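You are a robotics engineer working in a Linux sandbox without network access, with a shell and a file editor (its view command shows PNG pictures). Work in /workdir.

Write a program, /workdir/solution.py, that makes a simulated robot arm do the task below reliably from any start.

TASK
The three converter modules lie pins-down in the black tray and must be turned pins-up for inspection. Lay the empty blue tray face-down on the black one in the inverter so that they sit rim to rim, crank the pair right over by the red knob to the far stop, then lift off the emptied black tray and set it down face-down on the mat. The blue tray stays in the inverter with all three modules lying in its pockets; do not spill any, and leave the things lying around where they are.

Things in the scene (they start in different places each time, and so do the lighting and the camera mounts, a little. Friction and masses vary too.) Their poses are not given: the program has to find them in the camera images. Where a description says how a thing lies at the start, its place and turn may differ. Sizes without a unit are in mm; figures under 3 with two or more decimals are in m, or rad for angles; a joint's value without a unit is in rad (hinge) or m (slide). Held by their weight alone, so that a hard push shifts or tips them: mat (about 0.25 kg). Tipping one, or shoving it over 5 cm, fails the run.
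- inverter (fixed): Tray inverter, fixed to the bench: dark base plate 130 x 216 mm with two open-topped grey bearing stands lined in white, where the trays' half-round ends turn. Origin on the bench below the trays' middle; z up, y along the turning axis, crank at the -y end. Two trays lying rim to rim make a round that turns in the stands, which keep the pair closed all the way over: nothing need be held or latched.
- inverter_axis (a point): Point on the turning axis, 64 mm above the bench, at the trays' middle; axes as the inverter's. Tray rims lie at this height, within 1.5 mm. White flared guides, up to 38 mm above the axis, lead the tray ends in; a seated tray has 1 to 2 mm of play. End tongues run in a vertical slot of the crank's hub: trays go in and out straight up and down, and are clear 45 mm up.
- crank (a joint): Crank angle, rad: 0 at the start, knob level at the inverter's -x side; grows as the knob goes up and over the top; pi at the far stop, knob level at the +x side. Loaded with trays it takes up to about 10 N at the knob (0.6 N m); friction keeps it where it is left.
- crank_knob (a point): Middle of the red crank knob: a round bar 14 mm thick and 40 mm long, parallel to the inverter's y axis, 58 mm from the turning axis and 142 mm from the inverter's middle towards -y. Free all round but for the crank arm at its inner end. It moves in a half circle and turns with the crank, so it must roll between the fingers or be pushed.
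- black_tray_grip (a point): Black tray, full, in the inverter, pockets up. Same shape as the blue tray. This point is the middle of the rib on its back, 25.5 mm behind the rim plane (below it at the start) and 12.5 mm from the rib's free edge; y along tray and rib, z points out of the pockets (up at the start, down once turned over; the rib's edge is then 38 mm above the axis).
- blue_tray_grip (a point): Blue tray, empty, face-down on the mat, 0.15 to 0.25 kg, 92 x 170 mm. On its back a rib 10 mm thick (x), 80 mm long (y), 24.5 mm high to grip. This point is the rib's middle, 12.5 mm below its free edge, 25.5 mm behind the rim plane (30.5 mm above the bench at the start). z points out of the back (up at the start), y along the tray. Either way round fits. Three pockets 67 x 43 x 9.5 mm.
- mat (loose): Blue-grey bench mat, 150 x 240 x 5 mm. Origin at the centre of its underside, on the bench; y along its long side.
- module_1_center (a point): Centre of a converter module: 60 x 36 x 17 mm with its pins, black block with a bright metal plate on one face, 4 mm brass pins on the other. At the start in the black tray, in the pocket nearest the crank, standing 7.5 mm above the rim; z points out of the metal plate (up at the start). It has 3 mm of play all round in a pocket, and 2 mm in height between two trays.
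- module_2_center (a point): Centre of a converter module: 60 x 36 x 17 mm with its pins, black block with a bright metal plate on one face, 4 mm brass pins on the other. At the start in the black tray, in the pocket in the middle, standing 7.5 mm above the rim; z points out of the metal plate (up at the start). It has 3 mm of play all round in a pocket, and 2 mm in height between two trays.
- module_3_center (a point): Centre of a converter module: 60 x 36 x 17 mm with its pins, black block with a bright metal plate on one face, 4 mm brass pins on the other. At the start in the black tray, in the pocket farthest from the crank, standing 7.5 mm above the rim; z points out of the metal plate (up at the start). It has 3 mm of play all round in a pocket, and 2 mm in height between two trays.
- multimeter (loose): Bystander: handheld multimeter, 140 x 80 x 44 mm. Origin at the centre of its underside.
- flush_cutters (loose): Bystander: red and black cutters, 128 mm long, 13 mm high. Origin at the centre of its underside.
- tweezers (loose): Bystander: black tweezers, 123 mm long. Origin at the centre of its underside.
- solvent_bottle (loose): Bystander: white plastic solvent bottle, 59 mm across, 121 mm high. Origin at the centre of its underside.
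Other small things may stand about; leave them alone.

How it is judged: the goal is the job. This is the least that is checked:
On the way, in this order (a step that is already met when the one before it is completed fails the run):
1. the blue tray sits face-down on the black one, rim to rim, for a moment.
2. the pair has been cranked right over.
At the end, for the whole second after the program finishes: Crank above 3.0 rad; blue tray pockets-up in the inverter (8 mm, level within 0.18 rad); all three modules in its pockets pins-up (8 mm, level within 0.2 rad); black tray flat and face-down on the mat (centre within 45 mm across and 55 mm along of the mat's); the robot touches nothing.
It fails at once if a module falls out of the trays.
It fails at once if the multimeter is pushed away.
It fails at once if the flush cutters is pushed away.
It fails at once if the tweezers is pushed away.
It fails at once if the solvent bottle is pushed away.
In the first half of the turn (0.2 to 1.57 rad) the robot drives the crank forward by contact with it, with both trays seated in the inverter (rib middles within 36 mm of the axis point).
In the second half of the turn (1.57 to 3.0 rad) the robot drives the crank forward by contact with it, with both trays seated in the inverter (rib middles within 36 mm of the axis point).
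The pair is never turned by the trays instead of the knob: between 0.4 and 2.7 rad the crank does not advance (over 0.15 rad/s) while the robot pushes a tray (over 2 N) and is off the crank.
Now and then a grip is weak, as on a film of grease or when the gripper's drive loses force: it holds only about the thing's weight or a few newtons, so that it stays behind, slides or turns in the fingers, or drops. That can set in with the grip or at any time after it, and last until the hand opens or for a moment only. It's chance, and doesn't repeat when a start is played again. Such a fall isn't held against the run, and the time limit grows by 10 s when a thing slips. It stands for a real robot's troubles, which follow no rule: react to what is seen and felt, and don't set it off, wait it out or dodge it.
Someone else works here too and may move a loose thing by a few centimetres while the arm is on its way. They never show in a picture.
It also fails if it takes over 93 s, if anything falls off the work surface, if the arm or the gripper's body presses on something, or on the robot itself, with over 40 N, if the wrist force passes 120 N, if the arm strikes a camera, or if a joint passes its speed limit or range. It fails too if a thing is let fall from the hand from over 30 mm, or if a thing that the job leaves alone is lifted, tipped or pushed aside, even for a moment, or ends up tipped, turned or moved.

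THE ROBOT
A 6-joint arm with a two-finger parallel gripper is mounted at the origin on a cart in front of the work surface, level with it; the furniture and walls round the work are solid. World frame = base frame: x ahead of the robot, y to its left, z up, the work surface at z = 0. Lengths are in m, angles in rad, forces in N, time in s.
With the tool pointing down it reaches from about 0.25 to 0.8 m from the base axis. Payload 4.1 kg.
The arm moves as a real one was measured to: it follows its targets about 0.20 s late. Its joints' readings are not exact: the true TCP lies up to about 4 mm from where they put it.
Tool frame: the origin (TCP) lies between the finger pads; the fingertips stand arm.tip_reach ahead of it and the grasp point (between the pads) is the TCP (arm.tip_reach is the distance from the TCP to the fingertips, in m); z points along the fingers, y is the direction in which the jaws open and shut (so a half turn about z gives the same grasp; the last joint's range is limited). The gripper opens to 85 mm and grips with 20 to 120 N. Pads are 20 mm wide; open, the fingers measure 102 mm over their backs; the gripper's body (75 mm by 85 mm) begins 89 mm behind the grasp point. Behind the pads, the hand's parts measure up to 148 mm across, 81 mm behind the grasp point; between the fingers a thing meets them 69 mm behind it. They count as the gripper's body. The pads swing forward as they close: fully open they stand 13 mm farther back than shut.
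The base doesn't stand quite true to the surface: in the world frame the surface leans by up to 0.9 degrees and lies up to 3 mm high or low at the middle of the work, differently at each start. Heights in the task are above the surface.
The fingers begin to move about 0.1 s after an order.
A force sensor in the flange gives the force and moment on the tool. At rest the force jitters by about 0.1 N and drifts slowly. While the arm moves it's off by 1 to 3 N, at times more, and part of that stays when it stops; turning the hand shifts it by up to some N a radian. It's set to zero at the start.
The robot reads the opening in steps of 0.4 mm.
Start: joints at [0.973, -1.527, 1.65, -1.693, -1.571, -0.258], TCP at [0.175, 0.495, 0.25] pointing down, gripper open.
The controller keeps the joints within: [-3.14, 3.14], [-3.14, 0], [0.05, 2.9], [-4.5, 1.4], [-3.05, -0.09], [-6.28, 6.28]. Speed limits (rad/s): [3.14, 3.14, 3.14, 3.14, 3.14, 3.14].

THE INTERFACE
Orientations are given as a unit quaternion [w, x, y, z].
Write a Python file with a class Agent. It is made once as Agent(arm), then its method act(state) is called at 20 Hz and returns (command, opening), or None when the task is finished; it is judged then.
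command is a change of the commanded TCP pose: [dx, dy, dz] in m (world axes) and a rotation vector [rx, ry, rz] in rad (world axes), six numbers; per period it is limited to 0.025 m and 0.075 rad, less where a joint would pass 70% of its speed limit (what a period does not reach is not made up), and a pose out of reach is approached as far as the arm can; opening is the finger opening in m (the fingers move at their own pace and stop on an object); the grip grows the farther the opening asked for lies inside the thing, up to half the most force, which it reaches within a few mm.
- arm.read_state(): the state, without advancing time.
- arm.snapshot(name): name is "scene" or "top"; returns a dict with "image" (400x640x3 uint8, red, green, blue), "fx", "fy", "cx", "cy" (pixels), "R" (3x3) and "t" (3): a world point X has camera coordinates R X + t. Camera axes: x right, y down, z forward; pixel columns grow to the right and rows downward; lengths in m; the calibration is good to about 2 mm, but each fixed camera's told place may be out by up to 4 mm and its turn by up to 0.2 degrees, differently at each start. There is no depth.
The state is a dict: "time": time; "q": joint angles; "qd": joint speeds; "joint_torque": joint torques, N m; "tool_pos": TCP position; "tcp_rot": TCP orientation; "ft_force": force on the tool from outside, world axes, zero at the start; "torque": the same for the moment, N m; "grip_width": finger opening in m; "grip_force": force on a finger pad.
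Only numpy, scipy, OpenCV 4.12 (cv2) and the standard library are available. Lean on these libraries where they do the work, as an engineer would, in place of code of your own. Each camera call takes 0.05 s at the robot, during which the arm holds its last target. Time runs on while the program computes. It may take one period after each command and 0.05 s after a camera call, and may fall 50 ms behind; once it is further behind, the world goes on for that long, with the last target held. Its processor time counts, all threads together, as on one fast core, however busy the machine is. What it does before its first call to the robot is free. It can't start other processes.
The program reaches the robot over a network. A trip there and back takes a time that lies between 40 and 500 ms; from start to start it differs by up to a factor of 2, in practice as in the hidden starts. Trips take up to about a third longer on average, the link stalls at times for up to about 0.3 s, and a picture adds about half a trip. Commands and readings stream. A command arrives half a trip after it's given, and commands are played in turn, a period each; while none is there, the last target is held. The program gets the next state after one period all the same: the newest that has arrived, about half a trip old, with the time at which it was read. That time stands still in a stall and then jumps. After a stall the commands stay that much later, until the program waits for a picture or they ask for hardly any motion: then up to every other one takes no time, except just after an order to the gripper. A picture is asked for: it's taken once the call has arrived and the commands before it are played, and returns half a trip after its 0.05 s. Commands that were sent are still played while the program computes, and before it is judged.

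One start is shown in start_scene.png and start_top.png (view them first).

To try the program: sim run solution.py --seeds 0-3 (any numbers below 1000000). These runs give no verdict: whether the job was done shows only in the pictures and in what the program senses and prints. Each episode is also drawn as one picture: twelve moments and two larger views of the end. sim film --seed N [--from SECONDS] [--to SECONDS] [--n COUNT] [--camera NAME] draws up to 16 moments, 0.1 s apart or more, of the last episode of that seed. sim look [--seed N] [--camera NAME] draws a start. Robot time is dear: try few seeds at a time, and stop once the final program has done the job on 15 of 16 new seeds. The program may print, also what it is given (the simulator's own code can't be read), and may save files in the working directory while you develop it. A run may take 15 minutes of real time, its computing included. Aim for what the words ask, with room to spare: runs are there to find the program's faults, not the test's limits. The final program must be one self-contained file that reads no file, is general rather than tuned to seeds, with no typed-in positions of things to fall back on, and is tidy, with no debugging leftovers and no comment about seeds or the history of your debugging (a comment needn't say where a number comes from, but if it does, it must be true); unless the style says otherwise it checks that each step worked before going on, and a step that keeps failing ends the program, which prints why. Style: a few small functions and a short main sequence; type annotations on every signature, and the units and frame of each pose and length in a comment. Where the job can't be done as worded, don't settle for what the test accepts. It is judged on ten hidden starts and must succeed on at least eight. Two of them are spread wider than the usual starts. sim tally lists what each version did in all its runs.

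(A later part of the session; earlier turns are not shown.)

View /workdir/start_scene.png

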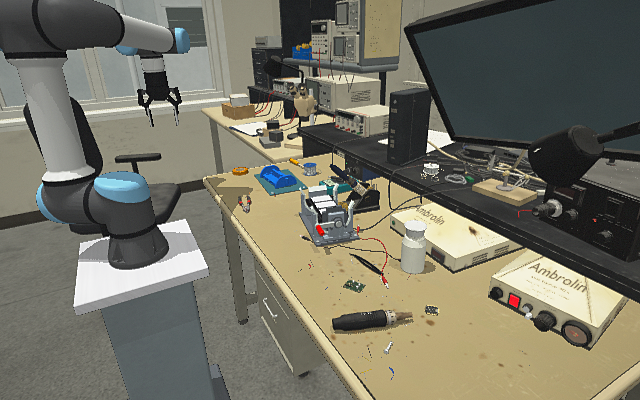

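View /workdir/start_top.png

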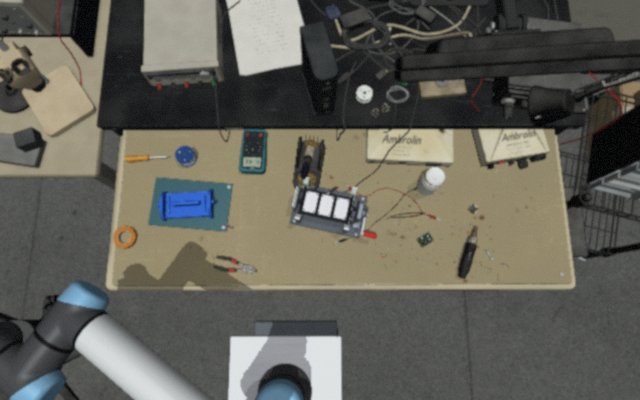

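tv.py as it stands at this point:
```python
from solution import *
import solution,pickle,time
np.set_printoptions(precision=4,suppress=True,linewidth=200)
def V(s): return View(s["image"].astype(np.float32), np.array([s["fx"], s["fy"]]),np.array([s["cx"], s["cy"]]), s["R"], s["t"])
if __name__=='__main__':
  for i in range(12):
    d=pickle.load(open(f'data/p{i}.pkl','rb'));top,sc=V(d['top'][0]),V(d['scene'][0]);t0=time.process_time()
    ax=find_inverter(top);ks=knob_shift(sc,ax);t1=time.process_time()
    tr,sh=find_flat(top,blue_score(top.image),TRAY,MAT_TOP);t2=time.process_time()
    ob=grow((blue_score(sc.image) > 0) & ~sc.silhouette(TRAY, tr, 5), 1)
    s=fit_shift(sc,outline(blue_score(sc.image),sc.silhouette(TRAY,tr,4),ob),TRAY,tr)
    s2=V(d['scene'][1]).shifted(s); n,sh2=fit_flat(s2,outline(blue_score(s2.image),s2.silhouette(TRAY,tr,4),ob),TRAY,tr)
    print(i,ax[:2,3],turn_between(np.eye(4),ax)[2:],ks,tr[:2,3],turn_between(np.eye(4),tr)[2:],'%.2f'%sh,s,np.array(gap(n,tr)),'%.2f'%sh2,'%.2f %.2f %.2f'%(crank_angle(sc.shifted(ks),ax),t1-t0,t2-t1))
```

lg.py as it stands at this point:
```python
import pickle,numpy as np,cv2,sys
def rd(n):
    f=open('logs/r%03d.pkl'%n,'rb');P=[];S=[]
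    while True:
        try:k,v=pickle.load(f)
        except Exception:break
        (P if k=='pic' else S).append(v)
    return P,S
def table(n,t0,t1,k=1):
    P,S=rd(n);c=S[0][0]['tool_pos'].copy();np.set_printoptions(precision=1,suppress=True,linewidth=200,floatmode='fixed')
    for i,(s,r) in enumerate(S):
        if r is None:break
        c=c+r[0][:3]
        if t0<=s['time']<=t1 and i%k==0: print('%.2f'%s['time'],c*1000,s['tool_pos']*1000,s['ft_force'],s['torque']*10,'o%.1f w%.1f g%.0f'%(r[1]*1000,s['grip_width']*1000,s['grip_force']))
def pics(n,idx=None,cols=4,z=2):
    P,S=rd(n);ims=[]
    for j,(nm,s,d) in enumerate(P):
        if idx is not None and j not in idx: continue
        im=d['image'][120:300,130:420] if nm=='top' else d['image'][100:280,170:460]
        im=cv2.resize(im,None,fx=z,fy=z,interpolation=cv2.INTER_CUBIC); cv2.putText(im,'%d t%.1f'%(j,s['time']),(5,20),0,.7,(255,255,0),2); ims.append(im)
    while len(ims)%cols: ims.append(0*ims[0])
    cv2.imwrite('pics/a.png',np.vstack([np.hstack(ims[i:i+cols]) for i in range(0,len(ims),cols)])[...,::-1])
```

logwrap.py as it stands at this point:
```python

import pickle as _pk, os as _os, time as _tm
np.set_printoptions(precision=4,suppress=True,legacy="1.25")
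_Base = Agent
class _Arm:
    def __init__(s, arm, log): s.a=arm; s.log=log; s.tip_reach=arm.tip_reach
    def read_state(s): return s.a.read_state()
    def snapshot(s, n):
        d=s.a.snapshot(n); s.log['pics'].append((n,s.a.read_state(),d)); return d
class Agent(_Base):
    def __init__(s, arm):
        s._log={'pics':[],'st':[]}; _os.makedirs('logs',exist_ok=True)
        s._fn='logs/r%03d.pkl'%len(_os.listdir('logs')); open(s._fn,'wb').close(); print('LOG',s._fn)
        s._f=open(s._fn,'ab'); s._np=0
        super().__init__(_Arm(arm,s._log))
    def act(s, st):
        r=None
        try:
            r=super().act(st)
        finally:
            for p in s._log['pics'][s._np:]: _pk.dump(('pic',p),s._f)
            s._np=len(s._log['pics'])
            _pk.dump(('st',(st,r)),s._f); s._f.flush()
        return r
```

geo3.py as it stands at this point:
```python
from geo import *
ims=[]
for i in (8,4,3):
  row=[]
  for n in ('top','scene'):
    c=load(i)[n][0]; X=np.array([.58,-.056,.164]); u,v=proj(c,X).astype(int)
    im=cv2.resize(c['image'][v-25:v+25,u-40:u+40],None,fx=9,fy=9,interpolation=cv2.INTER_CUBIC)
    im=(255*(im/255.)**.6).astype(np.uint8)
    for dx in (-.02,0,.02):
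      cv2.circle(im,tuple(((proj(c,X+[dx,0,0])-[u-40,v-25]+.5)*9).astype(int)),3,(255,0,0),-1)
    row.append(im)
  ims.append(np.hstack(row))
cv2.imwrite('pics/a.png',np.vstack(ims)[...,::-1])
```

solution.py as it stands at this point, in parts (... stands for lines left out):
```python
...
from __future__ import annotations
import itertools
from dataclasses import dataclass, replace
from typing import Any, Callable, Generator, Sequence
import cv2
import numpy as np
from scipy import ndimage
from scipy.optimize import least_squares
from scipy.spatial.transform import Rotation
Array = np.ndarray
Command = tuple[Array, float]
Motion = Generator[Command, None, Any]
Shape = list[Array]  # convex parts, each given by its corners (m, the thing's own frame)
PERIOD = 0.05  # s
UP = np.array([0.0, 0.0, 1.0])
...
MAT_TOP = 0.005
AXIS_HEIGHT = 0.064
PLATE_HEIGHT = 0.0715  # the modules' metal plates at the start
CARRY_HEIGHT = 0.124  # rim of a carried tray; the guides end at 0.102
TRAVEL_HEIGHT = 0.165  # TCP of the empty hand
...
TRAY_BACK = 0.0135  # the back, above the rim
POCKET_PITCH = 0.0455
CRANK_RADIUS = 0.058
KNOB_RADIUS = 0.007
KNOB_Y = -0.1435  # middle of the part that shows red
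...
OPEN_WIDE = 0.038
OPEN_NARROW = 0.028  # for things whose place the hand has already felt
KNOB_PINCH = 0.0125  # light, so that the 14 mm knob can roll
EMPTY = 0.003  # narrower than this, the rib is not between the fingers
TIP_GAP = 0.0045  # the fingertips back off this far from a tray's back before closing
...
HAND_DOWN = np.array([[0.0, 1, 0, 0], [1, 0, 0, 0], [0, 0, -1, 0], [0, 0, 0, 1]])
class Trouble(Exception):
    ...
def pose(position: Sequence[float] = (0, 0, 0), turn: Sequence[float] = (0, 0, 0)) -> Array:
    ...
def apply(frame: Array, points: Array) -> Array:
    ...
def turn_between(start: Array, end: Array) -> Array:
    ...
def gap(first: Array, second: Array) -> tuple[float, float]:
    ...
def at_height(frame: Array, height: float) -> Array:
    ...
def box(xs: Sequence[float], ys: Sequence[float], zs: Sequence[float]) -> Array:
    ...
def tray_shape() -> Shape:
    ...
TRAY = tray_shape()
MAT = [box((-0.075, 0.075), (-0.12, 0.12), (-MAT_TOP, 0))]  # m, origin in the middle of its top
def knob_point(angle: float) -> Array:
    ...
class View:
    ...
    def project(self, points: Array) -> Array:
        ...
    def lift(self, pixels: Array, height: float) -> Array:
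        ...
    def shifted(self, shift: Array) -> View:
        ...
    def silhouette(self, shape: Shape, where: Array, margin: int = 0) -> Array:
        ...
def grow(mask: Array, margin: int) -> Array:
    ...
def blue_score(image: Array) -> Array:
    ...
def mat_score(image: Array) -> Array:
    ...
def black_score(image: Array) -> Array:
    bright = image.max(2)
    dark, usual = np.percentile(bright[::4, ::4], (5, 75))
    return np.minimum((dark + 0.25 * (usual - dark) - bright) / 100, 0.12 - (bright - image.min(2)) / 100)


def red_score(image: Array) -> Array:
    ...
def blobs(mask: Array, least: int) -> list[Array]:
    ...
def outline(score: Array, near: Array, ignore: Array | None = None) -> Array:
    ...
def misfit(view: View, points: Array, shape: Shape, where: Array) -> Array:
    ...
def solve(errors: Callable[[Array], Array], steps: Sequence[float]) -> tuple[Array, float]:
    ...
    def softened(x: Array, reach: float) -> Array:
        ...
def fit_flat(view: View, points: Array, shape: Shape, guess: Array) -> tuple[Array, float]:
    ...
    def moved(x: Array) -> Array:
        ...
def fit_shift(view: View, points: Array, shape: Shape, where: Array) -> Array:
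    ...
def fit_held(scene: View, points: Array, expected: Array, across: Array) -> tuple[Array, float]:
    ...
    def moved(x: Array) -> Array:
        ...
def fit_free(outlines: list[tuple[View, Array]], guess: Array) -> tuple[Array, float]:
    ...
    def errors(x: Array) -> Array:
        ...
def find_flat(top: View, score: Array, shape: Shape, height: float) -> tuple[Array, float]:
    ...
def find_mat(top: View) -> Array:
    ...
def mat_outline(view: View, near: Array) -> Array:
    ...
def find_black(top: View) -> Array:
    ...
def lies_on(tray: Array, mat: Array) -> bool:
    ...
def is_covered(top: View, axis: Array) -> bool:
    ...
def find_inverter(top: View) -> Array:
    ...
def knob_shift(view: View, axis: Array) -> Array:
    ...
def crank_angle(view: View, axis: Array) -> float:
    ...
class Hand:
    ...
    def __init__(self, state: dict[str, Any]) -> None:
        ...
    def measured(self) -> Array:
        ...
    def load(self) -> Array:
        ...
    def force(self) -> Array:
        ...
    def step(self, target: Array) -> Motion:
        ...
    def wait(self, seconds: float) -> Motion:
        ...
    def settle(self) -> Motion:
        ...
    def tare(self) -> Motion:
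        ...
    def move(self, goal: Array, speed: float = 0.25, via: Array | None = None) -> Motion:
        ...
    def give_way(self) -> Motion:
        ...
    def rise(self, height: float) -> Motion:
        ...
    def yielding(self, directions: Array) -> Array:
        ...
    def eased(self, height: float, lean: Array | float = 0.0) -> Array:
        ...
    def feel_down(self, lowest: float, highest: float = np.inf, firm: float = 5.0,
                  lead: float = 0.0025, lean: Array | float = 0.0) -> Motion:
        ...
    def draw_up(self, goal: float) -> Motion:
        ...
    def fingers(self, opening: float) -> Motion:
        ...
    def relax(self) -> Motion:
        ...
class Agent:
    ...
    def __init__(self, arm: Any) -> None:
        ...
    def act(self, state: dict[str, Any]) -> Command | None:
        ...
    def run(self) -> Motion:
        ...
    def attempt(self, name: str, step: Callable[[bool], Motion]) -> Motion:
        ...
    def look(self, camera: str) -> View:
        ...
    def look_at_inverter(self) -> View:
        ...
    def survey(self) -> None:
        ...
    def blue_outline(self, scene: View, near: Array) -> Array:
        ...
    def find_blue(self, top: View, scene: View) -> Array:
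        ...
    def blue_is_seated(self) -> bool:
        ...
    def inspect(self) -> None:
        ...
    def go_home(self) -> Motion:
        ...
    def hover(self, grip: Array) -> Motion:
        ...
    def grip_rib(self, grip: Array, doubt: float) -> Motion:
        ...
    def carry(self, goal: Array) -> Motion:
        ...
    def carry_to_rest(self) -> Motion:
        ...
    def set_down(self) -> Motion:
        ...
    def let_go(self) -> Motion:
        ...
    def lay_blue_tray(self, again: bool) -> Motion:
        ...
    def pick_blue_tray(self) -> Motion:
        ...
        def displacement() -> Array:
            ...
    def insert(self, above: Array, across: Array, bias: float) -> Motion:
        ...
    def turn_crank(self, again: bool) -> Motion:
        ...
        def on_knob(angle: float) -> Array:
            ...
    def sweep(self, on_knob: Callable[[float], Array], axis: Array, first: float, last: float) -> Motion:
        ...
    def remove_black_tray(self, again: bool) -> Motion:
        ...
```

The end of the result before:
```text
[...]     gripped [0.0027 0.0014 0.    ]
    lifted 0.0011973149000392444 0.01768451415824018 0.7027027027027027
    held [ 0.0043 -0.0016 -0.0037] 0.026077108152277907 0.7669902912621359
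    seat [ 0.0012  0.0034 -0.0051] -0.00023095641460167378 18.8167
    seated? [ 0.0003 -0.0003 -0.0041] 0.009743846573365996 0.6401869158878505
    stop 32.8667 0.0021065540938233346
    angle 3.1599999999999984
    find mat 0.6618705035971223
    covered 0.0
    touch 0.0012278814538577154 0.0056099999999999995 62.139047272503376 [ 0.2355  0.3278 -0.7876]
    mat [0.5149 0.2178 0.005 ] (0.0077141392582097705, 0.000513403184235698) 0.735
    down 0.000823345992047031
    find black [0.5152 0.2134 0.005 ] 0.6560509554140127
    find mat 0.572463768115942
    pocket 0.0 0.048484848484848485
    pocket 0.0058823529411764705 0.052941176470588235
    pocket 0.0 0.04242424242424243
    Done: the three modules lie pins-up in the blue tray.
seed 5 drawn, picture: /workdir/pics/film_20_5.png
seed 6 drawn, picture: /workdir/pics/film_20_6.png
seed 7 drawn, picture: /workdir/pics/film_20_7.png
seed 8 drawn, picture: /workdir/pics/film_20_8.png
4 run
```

```bash
cd /workdir; python3 - <<'E'
s=open('logwrap.py').read()
s=s.replace("s._fn='logs/r%03d.pkl'%len(_os.listdir('logs')); open(s._fn,'wb').close(); print('LOG',s._fn)",
"""k=len(_os.listdir('logs'))
        while True:
            s._fn='logs/r%03d.pkl'%k
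            try: open(s._fn,'xb').close(); break
            except FileExistsError: k+=1
        print('LOG',s._fn)""")
open('logwrap.py','w').write(s)
E
cat > tv3.py <<'E'
from tv import *
from lg import rd
rows=[]
def tops(n): 
    return [V(d) for nm,s,d in rd(n)[0] if nm=='top']
L=[tops(3)[-1],tops(5)[-1],tops(6)[-1]]+tops(4)[-3:]
for top in L:
    b=black_score(top.image);m=mat_score(top.image)
    t,_=find_flat(top,b,TRAY,MAT_TOP);mt,_=find_flat(top,m,MAT,MAT_TOP)
    u,v=top.project(mt[:3,3]).astype(int);w=np.s_[v-32:v+32,u-50:u+50]
    g=top.image.max(2);print(np.percentile(g,(1,5,75)),np.percentile(g[top.silhouette(TRAY,t)],(10,50,75,90)),top.image[v,u+12],np.median(top.image[m>0],0))
    rows.append(np.hstack([top.image[w]*1.5,np.dstack([b[w]>0]*3)*255,np.dstack([m[w]>0]*3)*255]))
cv2.imwrite('pics/a.png',cv2.resize(np.clip(np.vstack(rows),0,255).astype(np.uint8),None,fx=4,fy=4,interpolation=0)[...,::-1])
E
python3 tv3.py
```

View /workdir/pics/a.png

View /workdir/pics/film_20_7.png

```text
[ 21.  37. 156.] [28. 45. 49. 63.] [45. 46. 47.] [ 81. 113. 118.]
[ 10.  27. 141.] [29. 45. 49. 62.] [40. 43. 43.] [ 68.  97. 102.]
[ 16.  32. 146.] [41. 52. 55. 68.] [43. 40. 37.] [ 80. 108. 114.]
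[ 12.  32. 174.] [ 38.  68. 101. 127.] [ 59. 108. 193.] [57.  82.  87.5]
[ 11.  31. 169.] [ 37.  65.  97. 124.] [ 60. 109. 202.] [ 81. 114. 118.]
[ 11.  31. 169.] [ 37.  65.  97. 128.] [ 57. 105. 202.] [ 80. 114. 118.]
```

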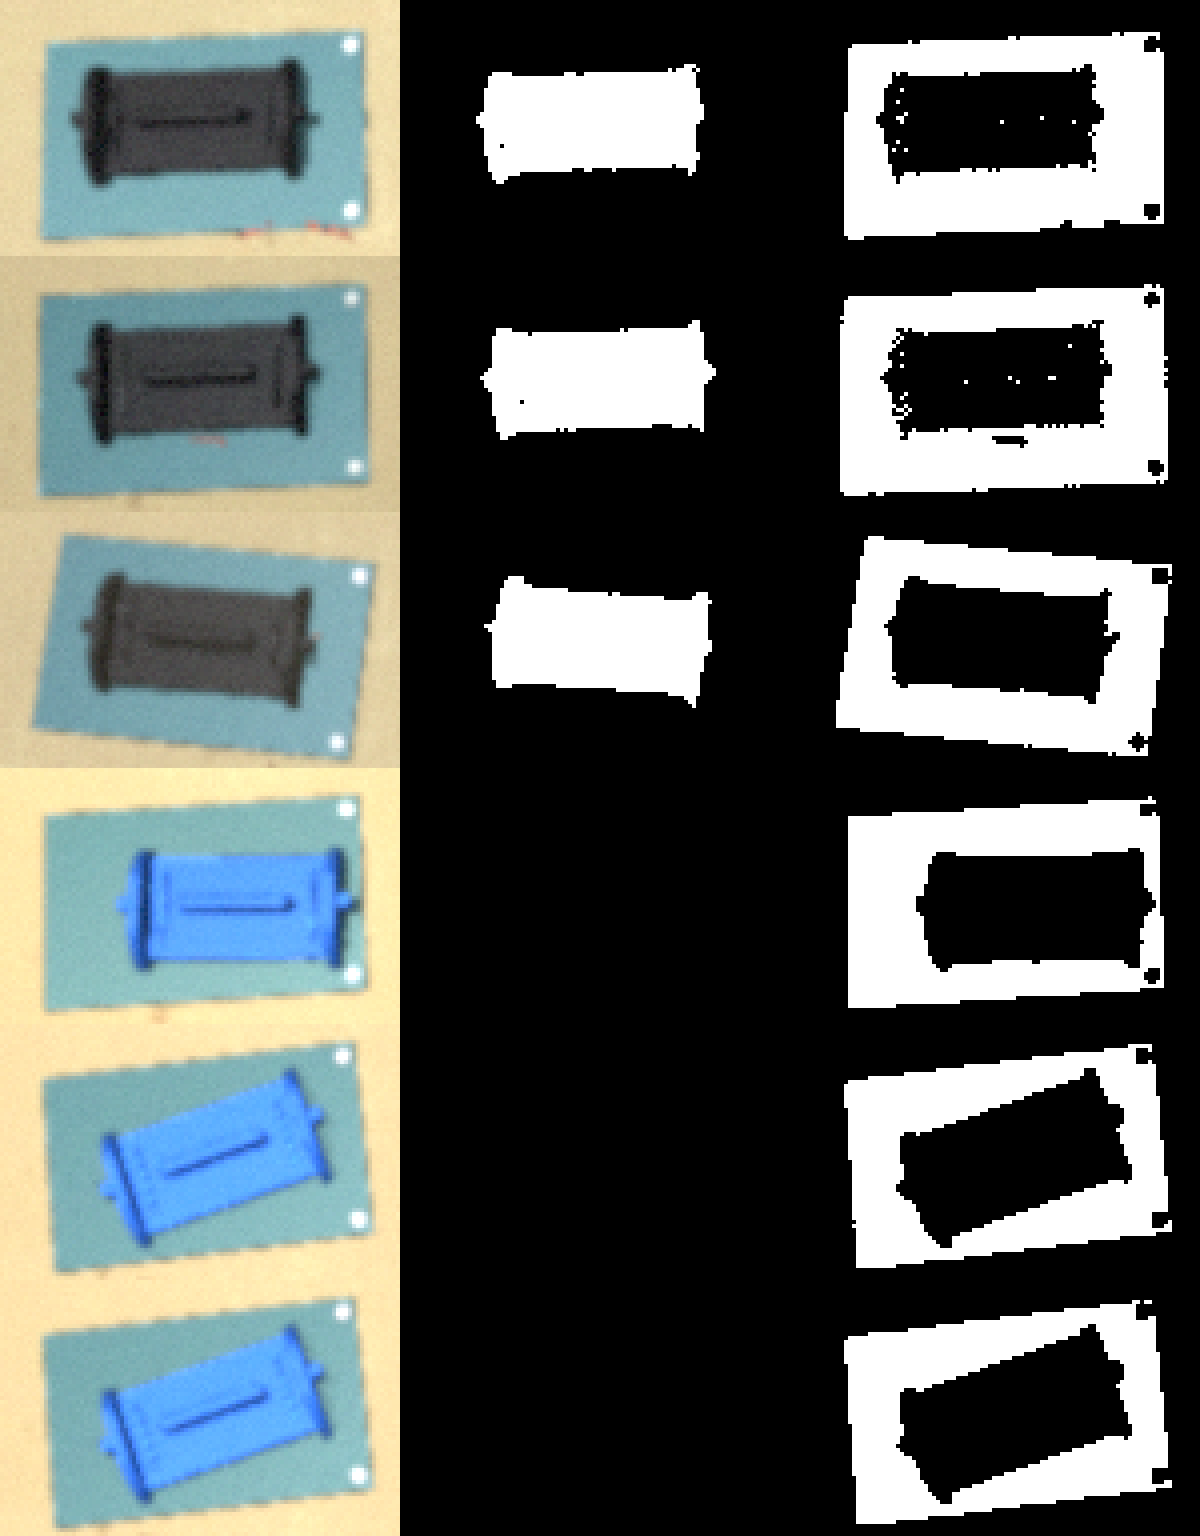

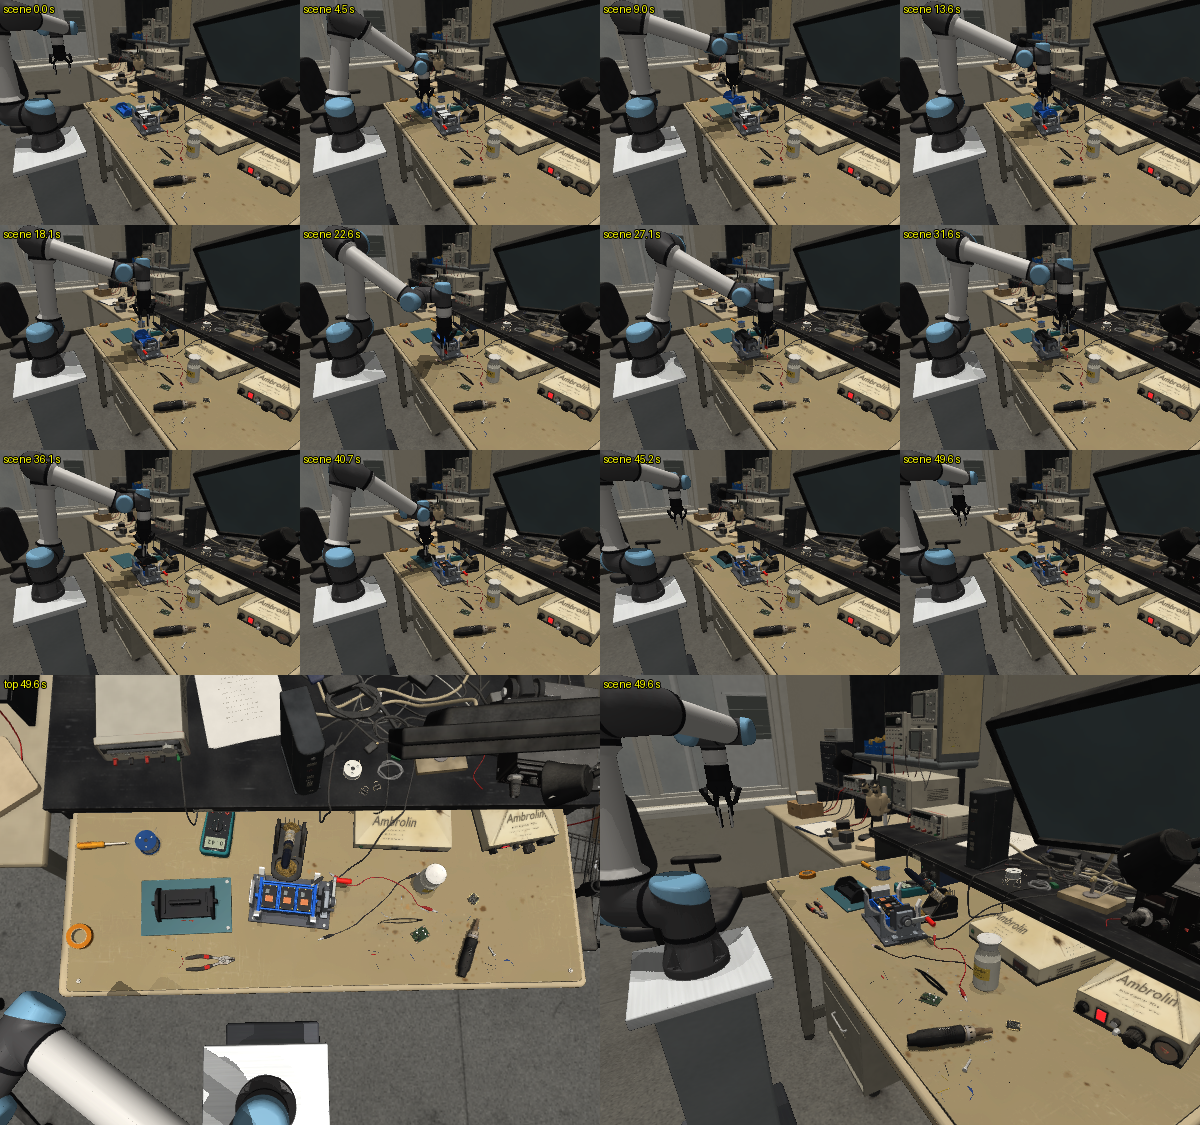

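```bash
cd /workdir; python3 - <<'E'
s=open('solution.py').read()
s=s.replace("return np.minimum((dark + 0.25 * (usual - dark) - bright) / 100, 0.12 - (bright - image.min(2)) / 100)",
"return np.minimum((dark + 0.42 * (usual - dark) - bright) / 200, 0.22 - (bright - image.min(2)) / (bright + 15))")
open('solution.py','w').write(s)
E
cat >> tv3.py <<'E'
for top in L:
    b=black_score(top.image);m=mat_score(top.image)
    t,s1=find_flat(top,b,TRAY,MAT_TOP);mt,s2=find_flat(top,m,MAT,MAT_TOP)
    print(t[:2,3],s1,np.percentile(misfit(top,outline(b,top.silhouette(TRAY,t)),TRAY,t),(10,50,90)),s2,np.percentile(misfit(top,mat_outline(top,mt),MAT,mt),(10,50,90)))
E
python3 tv3.py;  python3 -c "
from lg import *
table(6,11,30,4)"
```

```text
[ 21.  37. 156.] [28. 45. 49. 66.] [45. 46. 47.] [ 81. 113. 118.]
[ 10.  27. 141.] [29. 45. 49. 61.] [40. 43. 43.] [ 68.  97. 102.]
[ 16.  32. 146.] [41. 52. 55. 68.] [43. 40. 37.] [ 80. 108. 114.]
[ 12.  32. 174.] [ 38.  68. 101. 127.] [ 59. 108. 193.] [57.  82.  87.5]
[ 11.  31. 169.] [ 37.   65.   97.  124.5] [ 60. 109. 202.] [ 81. 114. 118.]
[ 11.  31. 169.] [ 37.  65.  96. 123.] [ 57. 105. 202.] [ 80. 114. 118.]
[0.5544 0.2808] 0.9386792452830188 [-0.7906 -0.2867  0.0246] 0.8784722222222222 [-1.1548 -0.5401 -0.3358]
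[0.5204 0.2112] 0.8823529411764706 [-1.0524 -0.4292 -0.1031] 1.0 [-0.6498 -0.4025 -0.215 ]
[0.4679 0.2721] 0.9896907216494846 [-0.3505 -0.0622  0.2645] 0.7909967845659164 [-1.3801 -0.6977 -0.2873]
[ 0.652  -0.0658] 0.5324074074074074 [-6.2832  0.0908  1.3073] 0.6277372262773723 [-1.3624 -0.8986 -0.4624]
[ 0.6517 -0.0656] 0.5398230088495575 [-6.4071  0.03    1.0709] 0.6887417218543046 [-1.4155 -0.7954 -0.2651]
[ 0.6519 -0.0658] 0.5855855855855856 [-5.5382  0.0588  0.9482] 0.7195945945945946 [-1.4714 -0.7836 -0.2934]
11.19 [491.9 -76.6 151.5] [492.0 -76.7 151.8] [-2.1  0.1 -2.0] [ 0.1  0.6 -0.3] o0.0 w6.0 g62
11.39 [491.9 -76.5 148.5] [491.8 -76.6 151.4] [-1.9  0.3 -1.7] [ 0.2  0.5 -0.4] o0.0 w6.0 g62
11.59 [491.9 -76.4 146.7] [491.8 -76.5 150.2] [-1.8  0.1 -1.7] [ 0.2  0.7 -0.4] o0.0 w6.0 g62
11.79 [491.9 -76.3 144.3] [491.8 -76.4 147.8] [-2.0  0.2 -1.7] [ 0.3  0.6 -0.3] o0.0 w6.0 g62
11.99 [491.9 -76.2 142.0] [491.8 -76.3 145.5] [-2.2  0.1 -1.9] [ 0.3  0.7 -0.3] o0.0 w6.0 g62
12.19 [491.9 -76.0 139.8] [491.8 -76.2 143.3] [-2.0  0.4 -2.1] [ 0.2  0.8 -0.4] o0.0 w6.0 g62
12.39 [491.9 -75.9 137.5] [491.8 -76.1 141.0] [-2.2  0.2 -1.6] [ 0.0  0.5 -0.4] o0.0 w6.0 g62
12.59 [491.9 -75.8 135.2] [491.8 -75.9 138.7] [-1.6  0.0 -1.4] [ 0.1  0.5 -0.3] o0.0 w6.0 g62
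12.79 [491.9 -75.7 133.0] [491.8 -75.8 136.5] [-2.2  0.0 -1.8] [ 0.2  0.6 -0.4] o0.0 w6.0 g62
12.99 [491.9 -75.6 130.7] [491.8 -75.7 134.2] [-1.9  0.8 -2.1] [ 1.0  0.7 -0.2] o0.0 w6.0 g62
13.19 [491.9 -75.4 128.4] [491.8 -75.6 131.9] [-2.0  0.7 -2.3] [ 0.3  0.7 -0.4] o0.0 w6.0 g62
13.39 [491.9 -75.3 126.2] [491.8 -75.4 129.7] [-1.9  0.3 -2.3] [ 0.2  0.7 -0.3] o0.0 w6.0 g62
13.59 [491.9 -75.2 123.9] [491.8 -75.3 127.4] [-1.9  0.5 -1.9] [ 0.1  0.7 -0.4] o0.0 w6.0 g62
13.79 [491.9 -75.1 121.6] [491.8 -75.2 125.1] [-1.8 -0.1 -1.8] [ 0.2  0.7 -0.4] o0.0 w6.0 g62
13.99 [491.9 -74.9 119.4] [491.8 -75.1 122.9] [-1.8  0.4 -1.9] [ 0.2  0.6 -0.3] o0.0 w6.0 g62
14.19 [491.9 -74.8 117.4] [492.0 -75.1 120.9] [-1.5  1.5  3.1] [-0.6 -0.4 -1.2] o0.0 w6.0 g63
14.39 [492.0 -74.6 116.5] [492.2 -74.9 118.8] [ 2.2  0.4 -1.4] [ -0.6 -11.9  -0.3] o0.0 w6.0 g62
14.59 [492.2 -74.5 114.6] [492.3 -74.7 118.1] [ 1.9  0.6 -0.9] [ -0.7 -10.3   0.1] o0.0 w6.0 g62
14.79 [492.3 -74.3 112.2] [492.3 -74.5 115.7] [ 0.8  0.5 -1.1] [-0.6 -8.3  0.1] o0.0 w6.0 g62
14.99 [492.4 -74.2 110.1] [492.4 -74.4 113.6] [ 0.1  0.5 -1.3] [-0.2 -5.6 -0.0] o0.0 w6.0 g62
15.19 [492.5 -74.1 107.9] [492.4 -74.3 111.4] [-0.2  0.2 -1.7] [-0.1 -3.7 -0.1] o0.0 w6.0 g62
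15.39 [492.5 -74.0 105.7] [492.4 -74.1 109.2] [-0.6  0.5 -1.7] [-0.0 -2.6  0.0] o0.0 w6.0 g62
15.59 [492.5 -73.8 103.4] [492.4 -74.0 106.9] [-1.3  0.3 -1.7] [-0.0 -1.7 -0.1] o0.0 w6.0 g62
15.79 [492.5 -73.7 101.2] [492.4 -73.9 104.7] [-0.8  0.7 -1.4] [ 0.1 -1.4  0.1] o0.0 w6.0 g62
15.99 [492.5 -73.5  99.0] [492.4 -73.7 102.5] [-1.1  0.5 -2.1] [ 0.1 -1.1  0.2] o0.0 w6.0 g62
16.19 [492.5 -73.4 100.4] [492.5 -73.6 100.4] [-3.6  0.5  8.1] [ 3.0  5.7 -0.2] o0.0 w6.0 g63
16.39 [492.5 -73.4 100.4] [493.1 -73.8 100.1] [-8.8  1.6 21.7] [ 6.6 21.5 -0.4] o28.0 w6.0 g65
16.59 [492.5 -73.4 100.4] [492.5 -73.4 100.1] [-1.8  0.5  0.1] [ 0.1  0.5 -0.3] o28.0 w27.7 g0
16.79 [492.5 -73.4 110.5] [492.5 -73.4 100.3] [-1.4  0.7  0.2] [ 0.1  0.6 -0.3] o28.0 w28.0 g0
16.99 [492.5 -73.4 140.7] [492.4 -73.4 103.3] [-1.9  0.2 -0.8] [ 0.1  0.7 -0.3] o28.0 w28.0 g0
17.05 [492.5 -73.4 163.7] [492.4 -73.4 107.2] [-2.1  0.1 -0.8] [ 0.3  0.7 -0.3] o28.0 w28.0 g0
17.39 [492.5 -73.4 165.0] [492.6 -73.5 139.7] [-2.0  1.3 -1.0] [ 0.3  0.7 -0.4] o28.0 w28.0 g0
17.59 [492.5 -73.4 165.0] [492.7 -73.5 157.4] [-1.8  0.5  0.2] [ 0.2  0.9 -0.4] o28.0 w28.0 g0
17.79 [492.5 -73.4 165.0] [492.6 -73.5 163.9] [-1.9  0.4 -0.2] [ 0.3  0.8 -0.4] o28.0 w28.0 g0
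18.20 [484.2 -91.4 165.0] [492.5 -73.5 165.0] [-2.1  0.7 -0.5] [ 0.4  0.8 -0.3] o38.0 w28.0 g0
18.40 [ 465.0 -132.7  165.0] [489.5 -80.1 165.0] [-0.9  1.3  0.6] [ 1.4 -0.0 -0.1] o38.0 w38.1 g0
18.60 [ 443.6 -178.7  165.0] [ 476.7 -108.4  165.0] [-0.7  1.6 -0.5] [ 0.9  0.4 -0.2] o38.0 w38.1 g0
18.80 [ 428.8 -210.6  165.0] [ 457.3 -151.1  165.0] [-1.9  1.5  1.1] [ 0.1  0.7 -0.3] o38.0 w38.1 g0
19.00 [ 426.5 -215.5  161.4] [ 438.6 -191.0  165.0] [-2.8 -0.2  0.2] [-0.6  1.1 -0.3] o38.0 w38.1 g0
19.20 [ 426.5 -215.5  137.7] [ 428.9 -211.0  164.2] [-2.2  0.3  0.6] [-0.4  0.8 -0.1] o38.0 w38.1 g0
19.40 [ 426.5 -215.5  103.7] [ 427.0 -215.0  151.7] [-2.1  0.3  1.0] [-0.0  0.6 -0.3] o38.0 w38.1 g0
19.60 [ 426.5 -215.5   73.1] [ 426.9 -215.7  124.1] [-1.6  0.1  1.9] [ 0.1  0.6 -0.4] o38.0 w38.1 g0
19.80 [ 426.5 -215.5   59.9] [ 426.8 -215.8   91.8] [-1.1  0.5 -0.6] [ 0.2  0.6 -0.3] o38.0 w38.1 g0
20.00 [ 426.5 -215.5   59.9] [ 426.5 -215.5   68.3] [-1.6  1.1  0.5] [ 0.3  0.5 -0.3] o38.0 w38.1 g0
20.20 [ 426.5 -215.5   59.9] [ 426.5 -215.5   61.1] [-1.7  0.4  0.4] [ 0.1  0.5 -0.3] o38.0 w38.1 g0
20.40 [ 426.5 -215.5   59.9] [ 426.5 -215.5   60.0] [-2.2  0.6  0.6] [ 0.1  0.6 -0.3] o12.5 w38.1 g0
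20.60 [ 426.5 -215.5   59.9] [ 426.5 -215.5   59.9] [-2.1  0.1  0.7] [ 0.0  0.6 -0.4] o12.5 w36.7 g0
20.80 [ 426.5 -215.5   59.9] [ 427.3 -215.5   60.2] [ 6.5  0.2 -1.3] [ -0.7 -22.8  -0.5] o12.5 w12.7 g17
21.00 [ 426.6 -215.5   59.9] [ 427.3 -215.5   60.2] [ 6.3  0.2 -1.1] [ -1.0 -23.3  -0.7] o12.5 w12.7 g17
21.20 [ 426.8 -215.5   59.9] [ 427.3 -215.5   60.2] [ 6.2  0.3 -0.4] [ -0.2 -21.4  -0.5] o12.5 w12.7 g17
21.40 [ 427.0 -215.5   59.9] [ 427.4 -215.5   60.2] [4.6 0.9 0.5] [  1.2 -17.4  -0.6] o12.5 w12.7 g17
21.60 [ 427.1 -215.5   59.9] [ 427.4 -215.5   60.1] [3.4 0.6 0.7] [  1.0 -13.9  -0.5] o12.5 w12.7 g17
21.80 [ 427.2 -215.5   59.9] [ 427.5 -215.5   60.1] [2.3 0.8 0.6] [  1.0 -11.2  -0.5] o12.5 w12.7 g17
22.00 [ 427.2 -215.5   60.3] [ 427.5 -215.5   60.0] [1.3 0.7 0.3] [ 0.9 -9.4 -0.5] o12.5 w12.7 g17
22.20 [ 427.3 -215.5   62.4] [ 427.5 -215.5   60.1] [ 2.2  0.0 -2.0] [ -1.8 -10.9  -0.5] o12.5 w12.7 g17
22.40 [ 427.6 -215.5   65.9] [ 427.5 -215.4   61.1] [ 2.0 -0.6 -4.9] [ -3.3 -10.5  -0.6] o12.5 w12.7 g17
22.60 [ 428.3 -215.5   70.8] [ 427.5 -215.4   63.5] [ 2.7 -1.5 -7.8] [ -5.9 -11.0  -0.5] o12.5 w12.7 g17
22.80 [ 429.6 -215.6   76.7] [ 427.9 -215.5   67.5] [ 2.3 -1.3 -8.0] [-6.1 -9.5 -0.4] o12.5 w12.7 g16
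23.00 [ 431.7 -215.7   83.6] [ 428.7 -215.5   72.7] [ 1.4 -1.7 -7.7] [-6.5 -6.6 -0.4] o12.5 w12.7 g16
23.20 [ 435.0 -215.9   91.0] [ 430.2 -215.6   78.9] [ 0.1 -2.6 -8.9] [-7.7 -3.9 -0.4] o12.5 w12.7 g16
23.40 [ 439.4 -216.2   98.7] [ 432.6 -215.8   85.9] [-1.5 -2.5 -8.8] [-7.6  0.6 -0.3] o12.5 w12.7 g16
23.60 [ 445.1 -216.6  106.2] [ 436.2 -216.0   93.3] [-3.2 -2.1 -6.8] [-6.6  6.2 -0.3] o12.5 w12.7 g16
23.80 [ 452.1 -217.0  113.2] [ 441.0 -216.3  100.9] [-5.5 -1.1 -5.4] [-5.5 12.2 -0.3] o12.5 w12.7 g16
24.00 [ 460.3 -217.4  119.3] [ 447.1 -216.7  108.3] [-6.9 -0.4 -4.2] [-4.2 17.1 -0.3] o12.5 w12.7 g15
24.20 [ 469.4 -217.9  124.0] [ 454.5 -217.2  115.0] [-8.2 -0.8 -2.2] [-3.5 20.2 -0.3] o12.5 w12.7 g15
24.40 [ 479.2 -218.5  127.3] [ 463.1 -217.8  120.6] [-8.1 -0.9 -0.5] [-3.7 21.0 -0.5] o12.5 w12.7 g15
24.60 [ 489.1 -219.0  128.4] [ 472.4 -218.3  124.9] [-8.1 -1.0 -0.8] [-4.3 19.6 -0.5] o12.5 w12.7 g15
24.80 [ 498.9 -219.6  127.0] [ 482.3 -218.9  127.5] [-9.2 -1.3  1.6] [-4.0 20.9 -0.4] o12.5 w12.7 g15
25.00 [ 508.2 -220.1  124.1] [ 492.4 -219.6  128.0] [-8.5 -0.7  5.8] [-1.4 21.6 -0.5] o12.5 w12.7 g15
25.20 [ 516.5 -220.6  119.8] [ 502.0 -220.1  126.1] [-7.4  0.3  5.3] [-2.8 18.5 -0.5] o12.5 w12.7 g15
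25.40 [ 523.7 -221.0  114.6] [ 510.8 -220.6  122.7] [-8.0 -0.0  5.6] [-2.0 20.0 -0.5] o12.5 w12.7 g15
25.60 [ 529.6 -221.3  108.7] [ 518.7 -221.0  118.0] [-7.7 -0.5  5.5] [-2.0 19.2 -0.4] o12.5 w12.7 g15
25.80 [ 534.3 -221.5  102.6] [ 525.5 -221.4  112.6] [-6.6  0.5  6.4] [-1.4 16.1 -0.5] o12.5 w12.7 g15
26.00 [ 537.7 -221.7   96.6] [ 531.0 -221.7  106.7] [-7.2 -0.3  5.2] [-1.5 17.8 -0.6] o12.5 w12.7 g15
26.20 [ 540.1 -221.9   91.1] [ 535.2 -221.9  100.6] [-6.5  0.2  6.3] [-1.2 16.4 -0.4] o12.5 w12.7 g15
26.40 [ 541.6 -222.0   86.4] [ 538.2 -222.1   94.8] [-7.6 -0.1  5.1] [-1.5 19.5 -0.6] o12.5 w12.7 g15
26.60 [ 542.4 -222.0   82.8] [ 540.2 -222.2   89.6] [-7.1 -0.1  5.3] [-1.4 18.2 -0.5] o12.5 w12.7 g15
26.80 [ 542.9 -222.0   80.3] [ 541.6 -222.2   85.3] [-5.8 -0.3  5.8] [-1.3 15.4 -0.4] o12.5 w12.7 g15
27.00 [ 543.0 -222.0   79.2] [ 542.3 -222.3   82.1] [-6.2 -0.1  4.6] [-1.6 15.0 -0.6] o12.5 w12.7 g15
27.20 [ 542.9 -222.0   77.6] [ 542.6 -222.3   80.1] [-6.3 -0.6  5.1] [-1.7 14.9 -0.6] o12.5 w12.7 g15
27.40 [ 542.7 -222.0   76.3] [ 542.8 -222.3   78.8] [-5.2 -0.1  5.0] [-1.8 11.6 -0.5] o12.5 w12.7 g15
27.60 [ 542.7 -222.0   75.1] [ 542.8 -222.4   77.6] [-3.1 -0.3  5.3] [-2.9  6.3 -0.5] o12.5 w12.7 g15
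27.80 [ 542.7 -222.0   73.8] [ 542.9 -222.4   76.3] [-2.0 -0.5  5.8] [-2.7  2.5 -0.6] o12.5 w12.7 g15
28.00 [ 542.7 -222.0   72.6] [ 543.0 -222.4   75.1] [-1.1 -0.7  5.5] [-2.9  0.0 -0.7] o12.5 w12.7 g15
28.20 [ 542.7 -222.1   71.5] [ 543.0 -222.4   74.0] [-0.6 -0.5  5.6] [-2.9 -1.9 -0.7] o12.5 w12.7 g15
28.40 [ 542.7 -222.1   70.3] [ 543.1 -222.4   72.8] [-0.0 -0.3  5.5] [-2.8 -3.0 -0.5] o12.5 w12.7 g15
28.60 [ 542.8 -222.1   69.1] [ 543.1 -222.4   71.6] [ 0.2 -0.4  5.0] [-2.8 -3.5 -0.7] o12.5 w12.7 g15
28.80 [ 542.8 -222.1   67.9] [ 543.2 -222.4   70.4] [-0.0 -0.4  5.2] [-2.2 -3.0 -0.6] o12.5 w12.7 g15
29.00 [ 542.9 -222.1   66.7] [ 543.2 -222.3   69.2] [-0.9 -0.0  5.0] [-1.6 -2.2 -0.6] o12.5 w12.7 g15
29.20 [ 542.8 -222.1   65.8] [ 543.3 -222.3   68.3] [-4.3  1.9 13.9] [ 5.3  8.0 -0.6] o12.5 w12.7 g16
29.40 [ 542.8 -222.1   68.2] [ 543.4 -222.4   68.0] [-9.7  5.3 26.0] [14.9 23.5 -0.6] o28.0 w12.7 g17
29.60 [ 542.8 -222.1   68.2] [ 542.9 -222.1   67.9] [-1.4  0.3  0.0] [ 0.2  0.6 -0.2] o28.0 w27.3 g0
29.80 [ 542.8 -222.1   73.6] [ 542.8 -222.1   68.2] [-1.7  0.2  0.1] [ 0.1  0.6 -0.3] o28.0 w28.0 g0
30.00 [ 542.8 -222.1  106.3] [ 542.7 -222.0   69.4] [-2.1  0.4 -0.3] [ 0.3  0.6 -0.2] o28.0 w28.0 g0
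```

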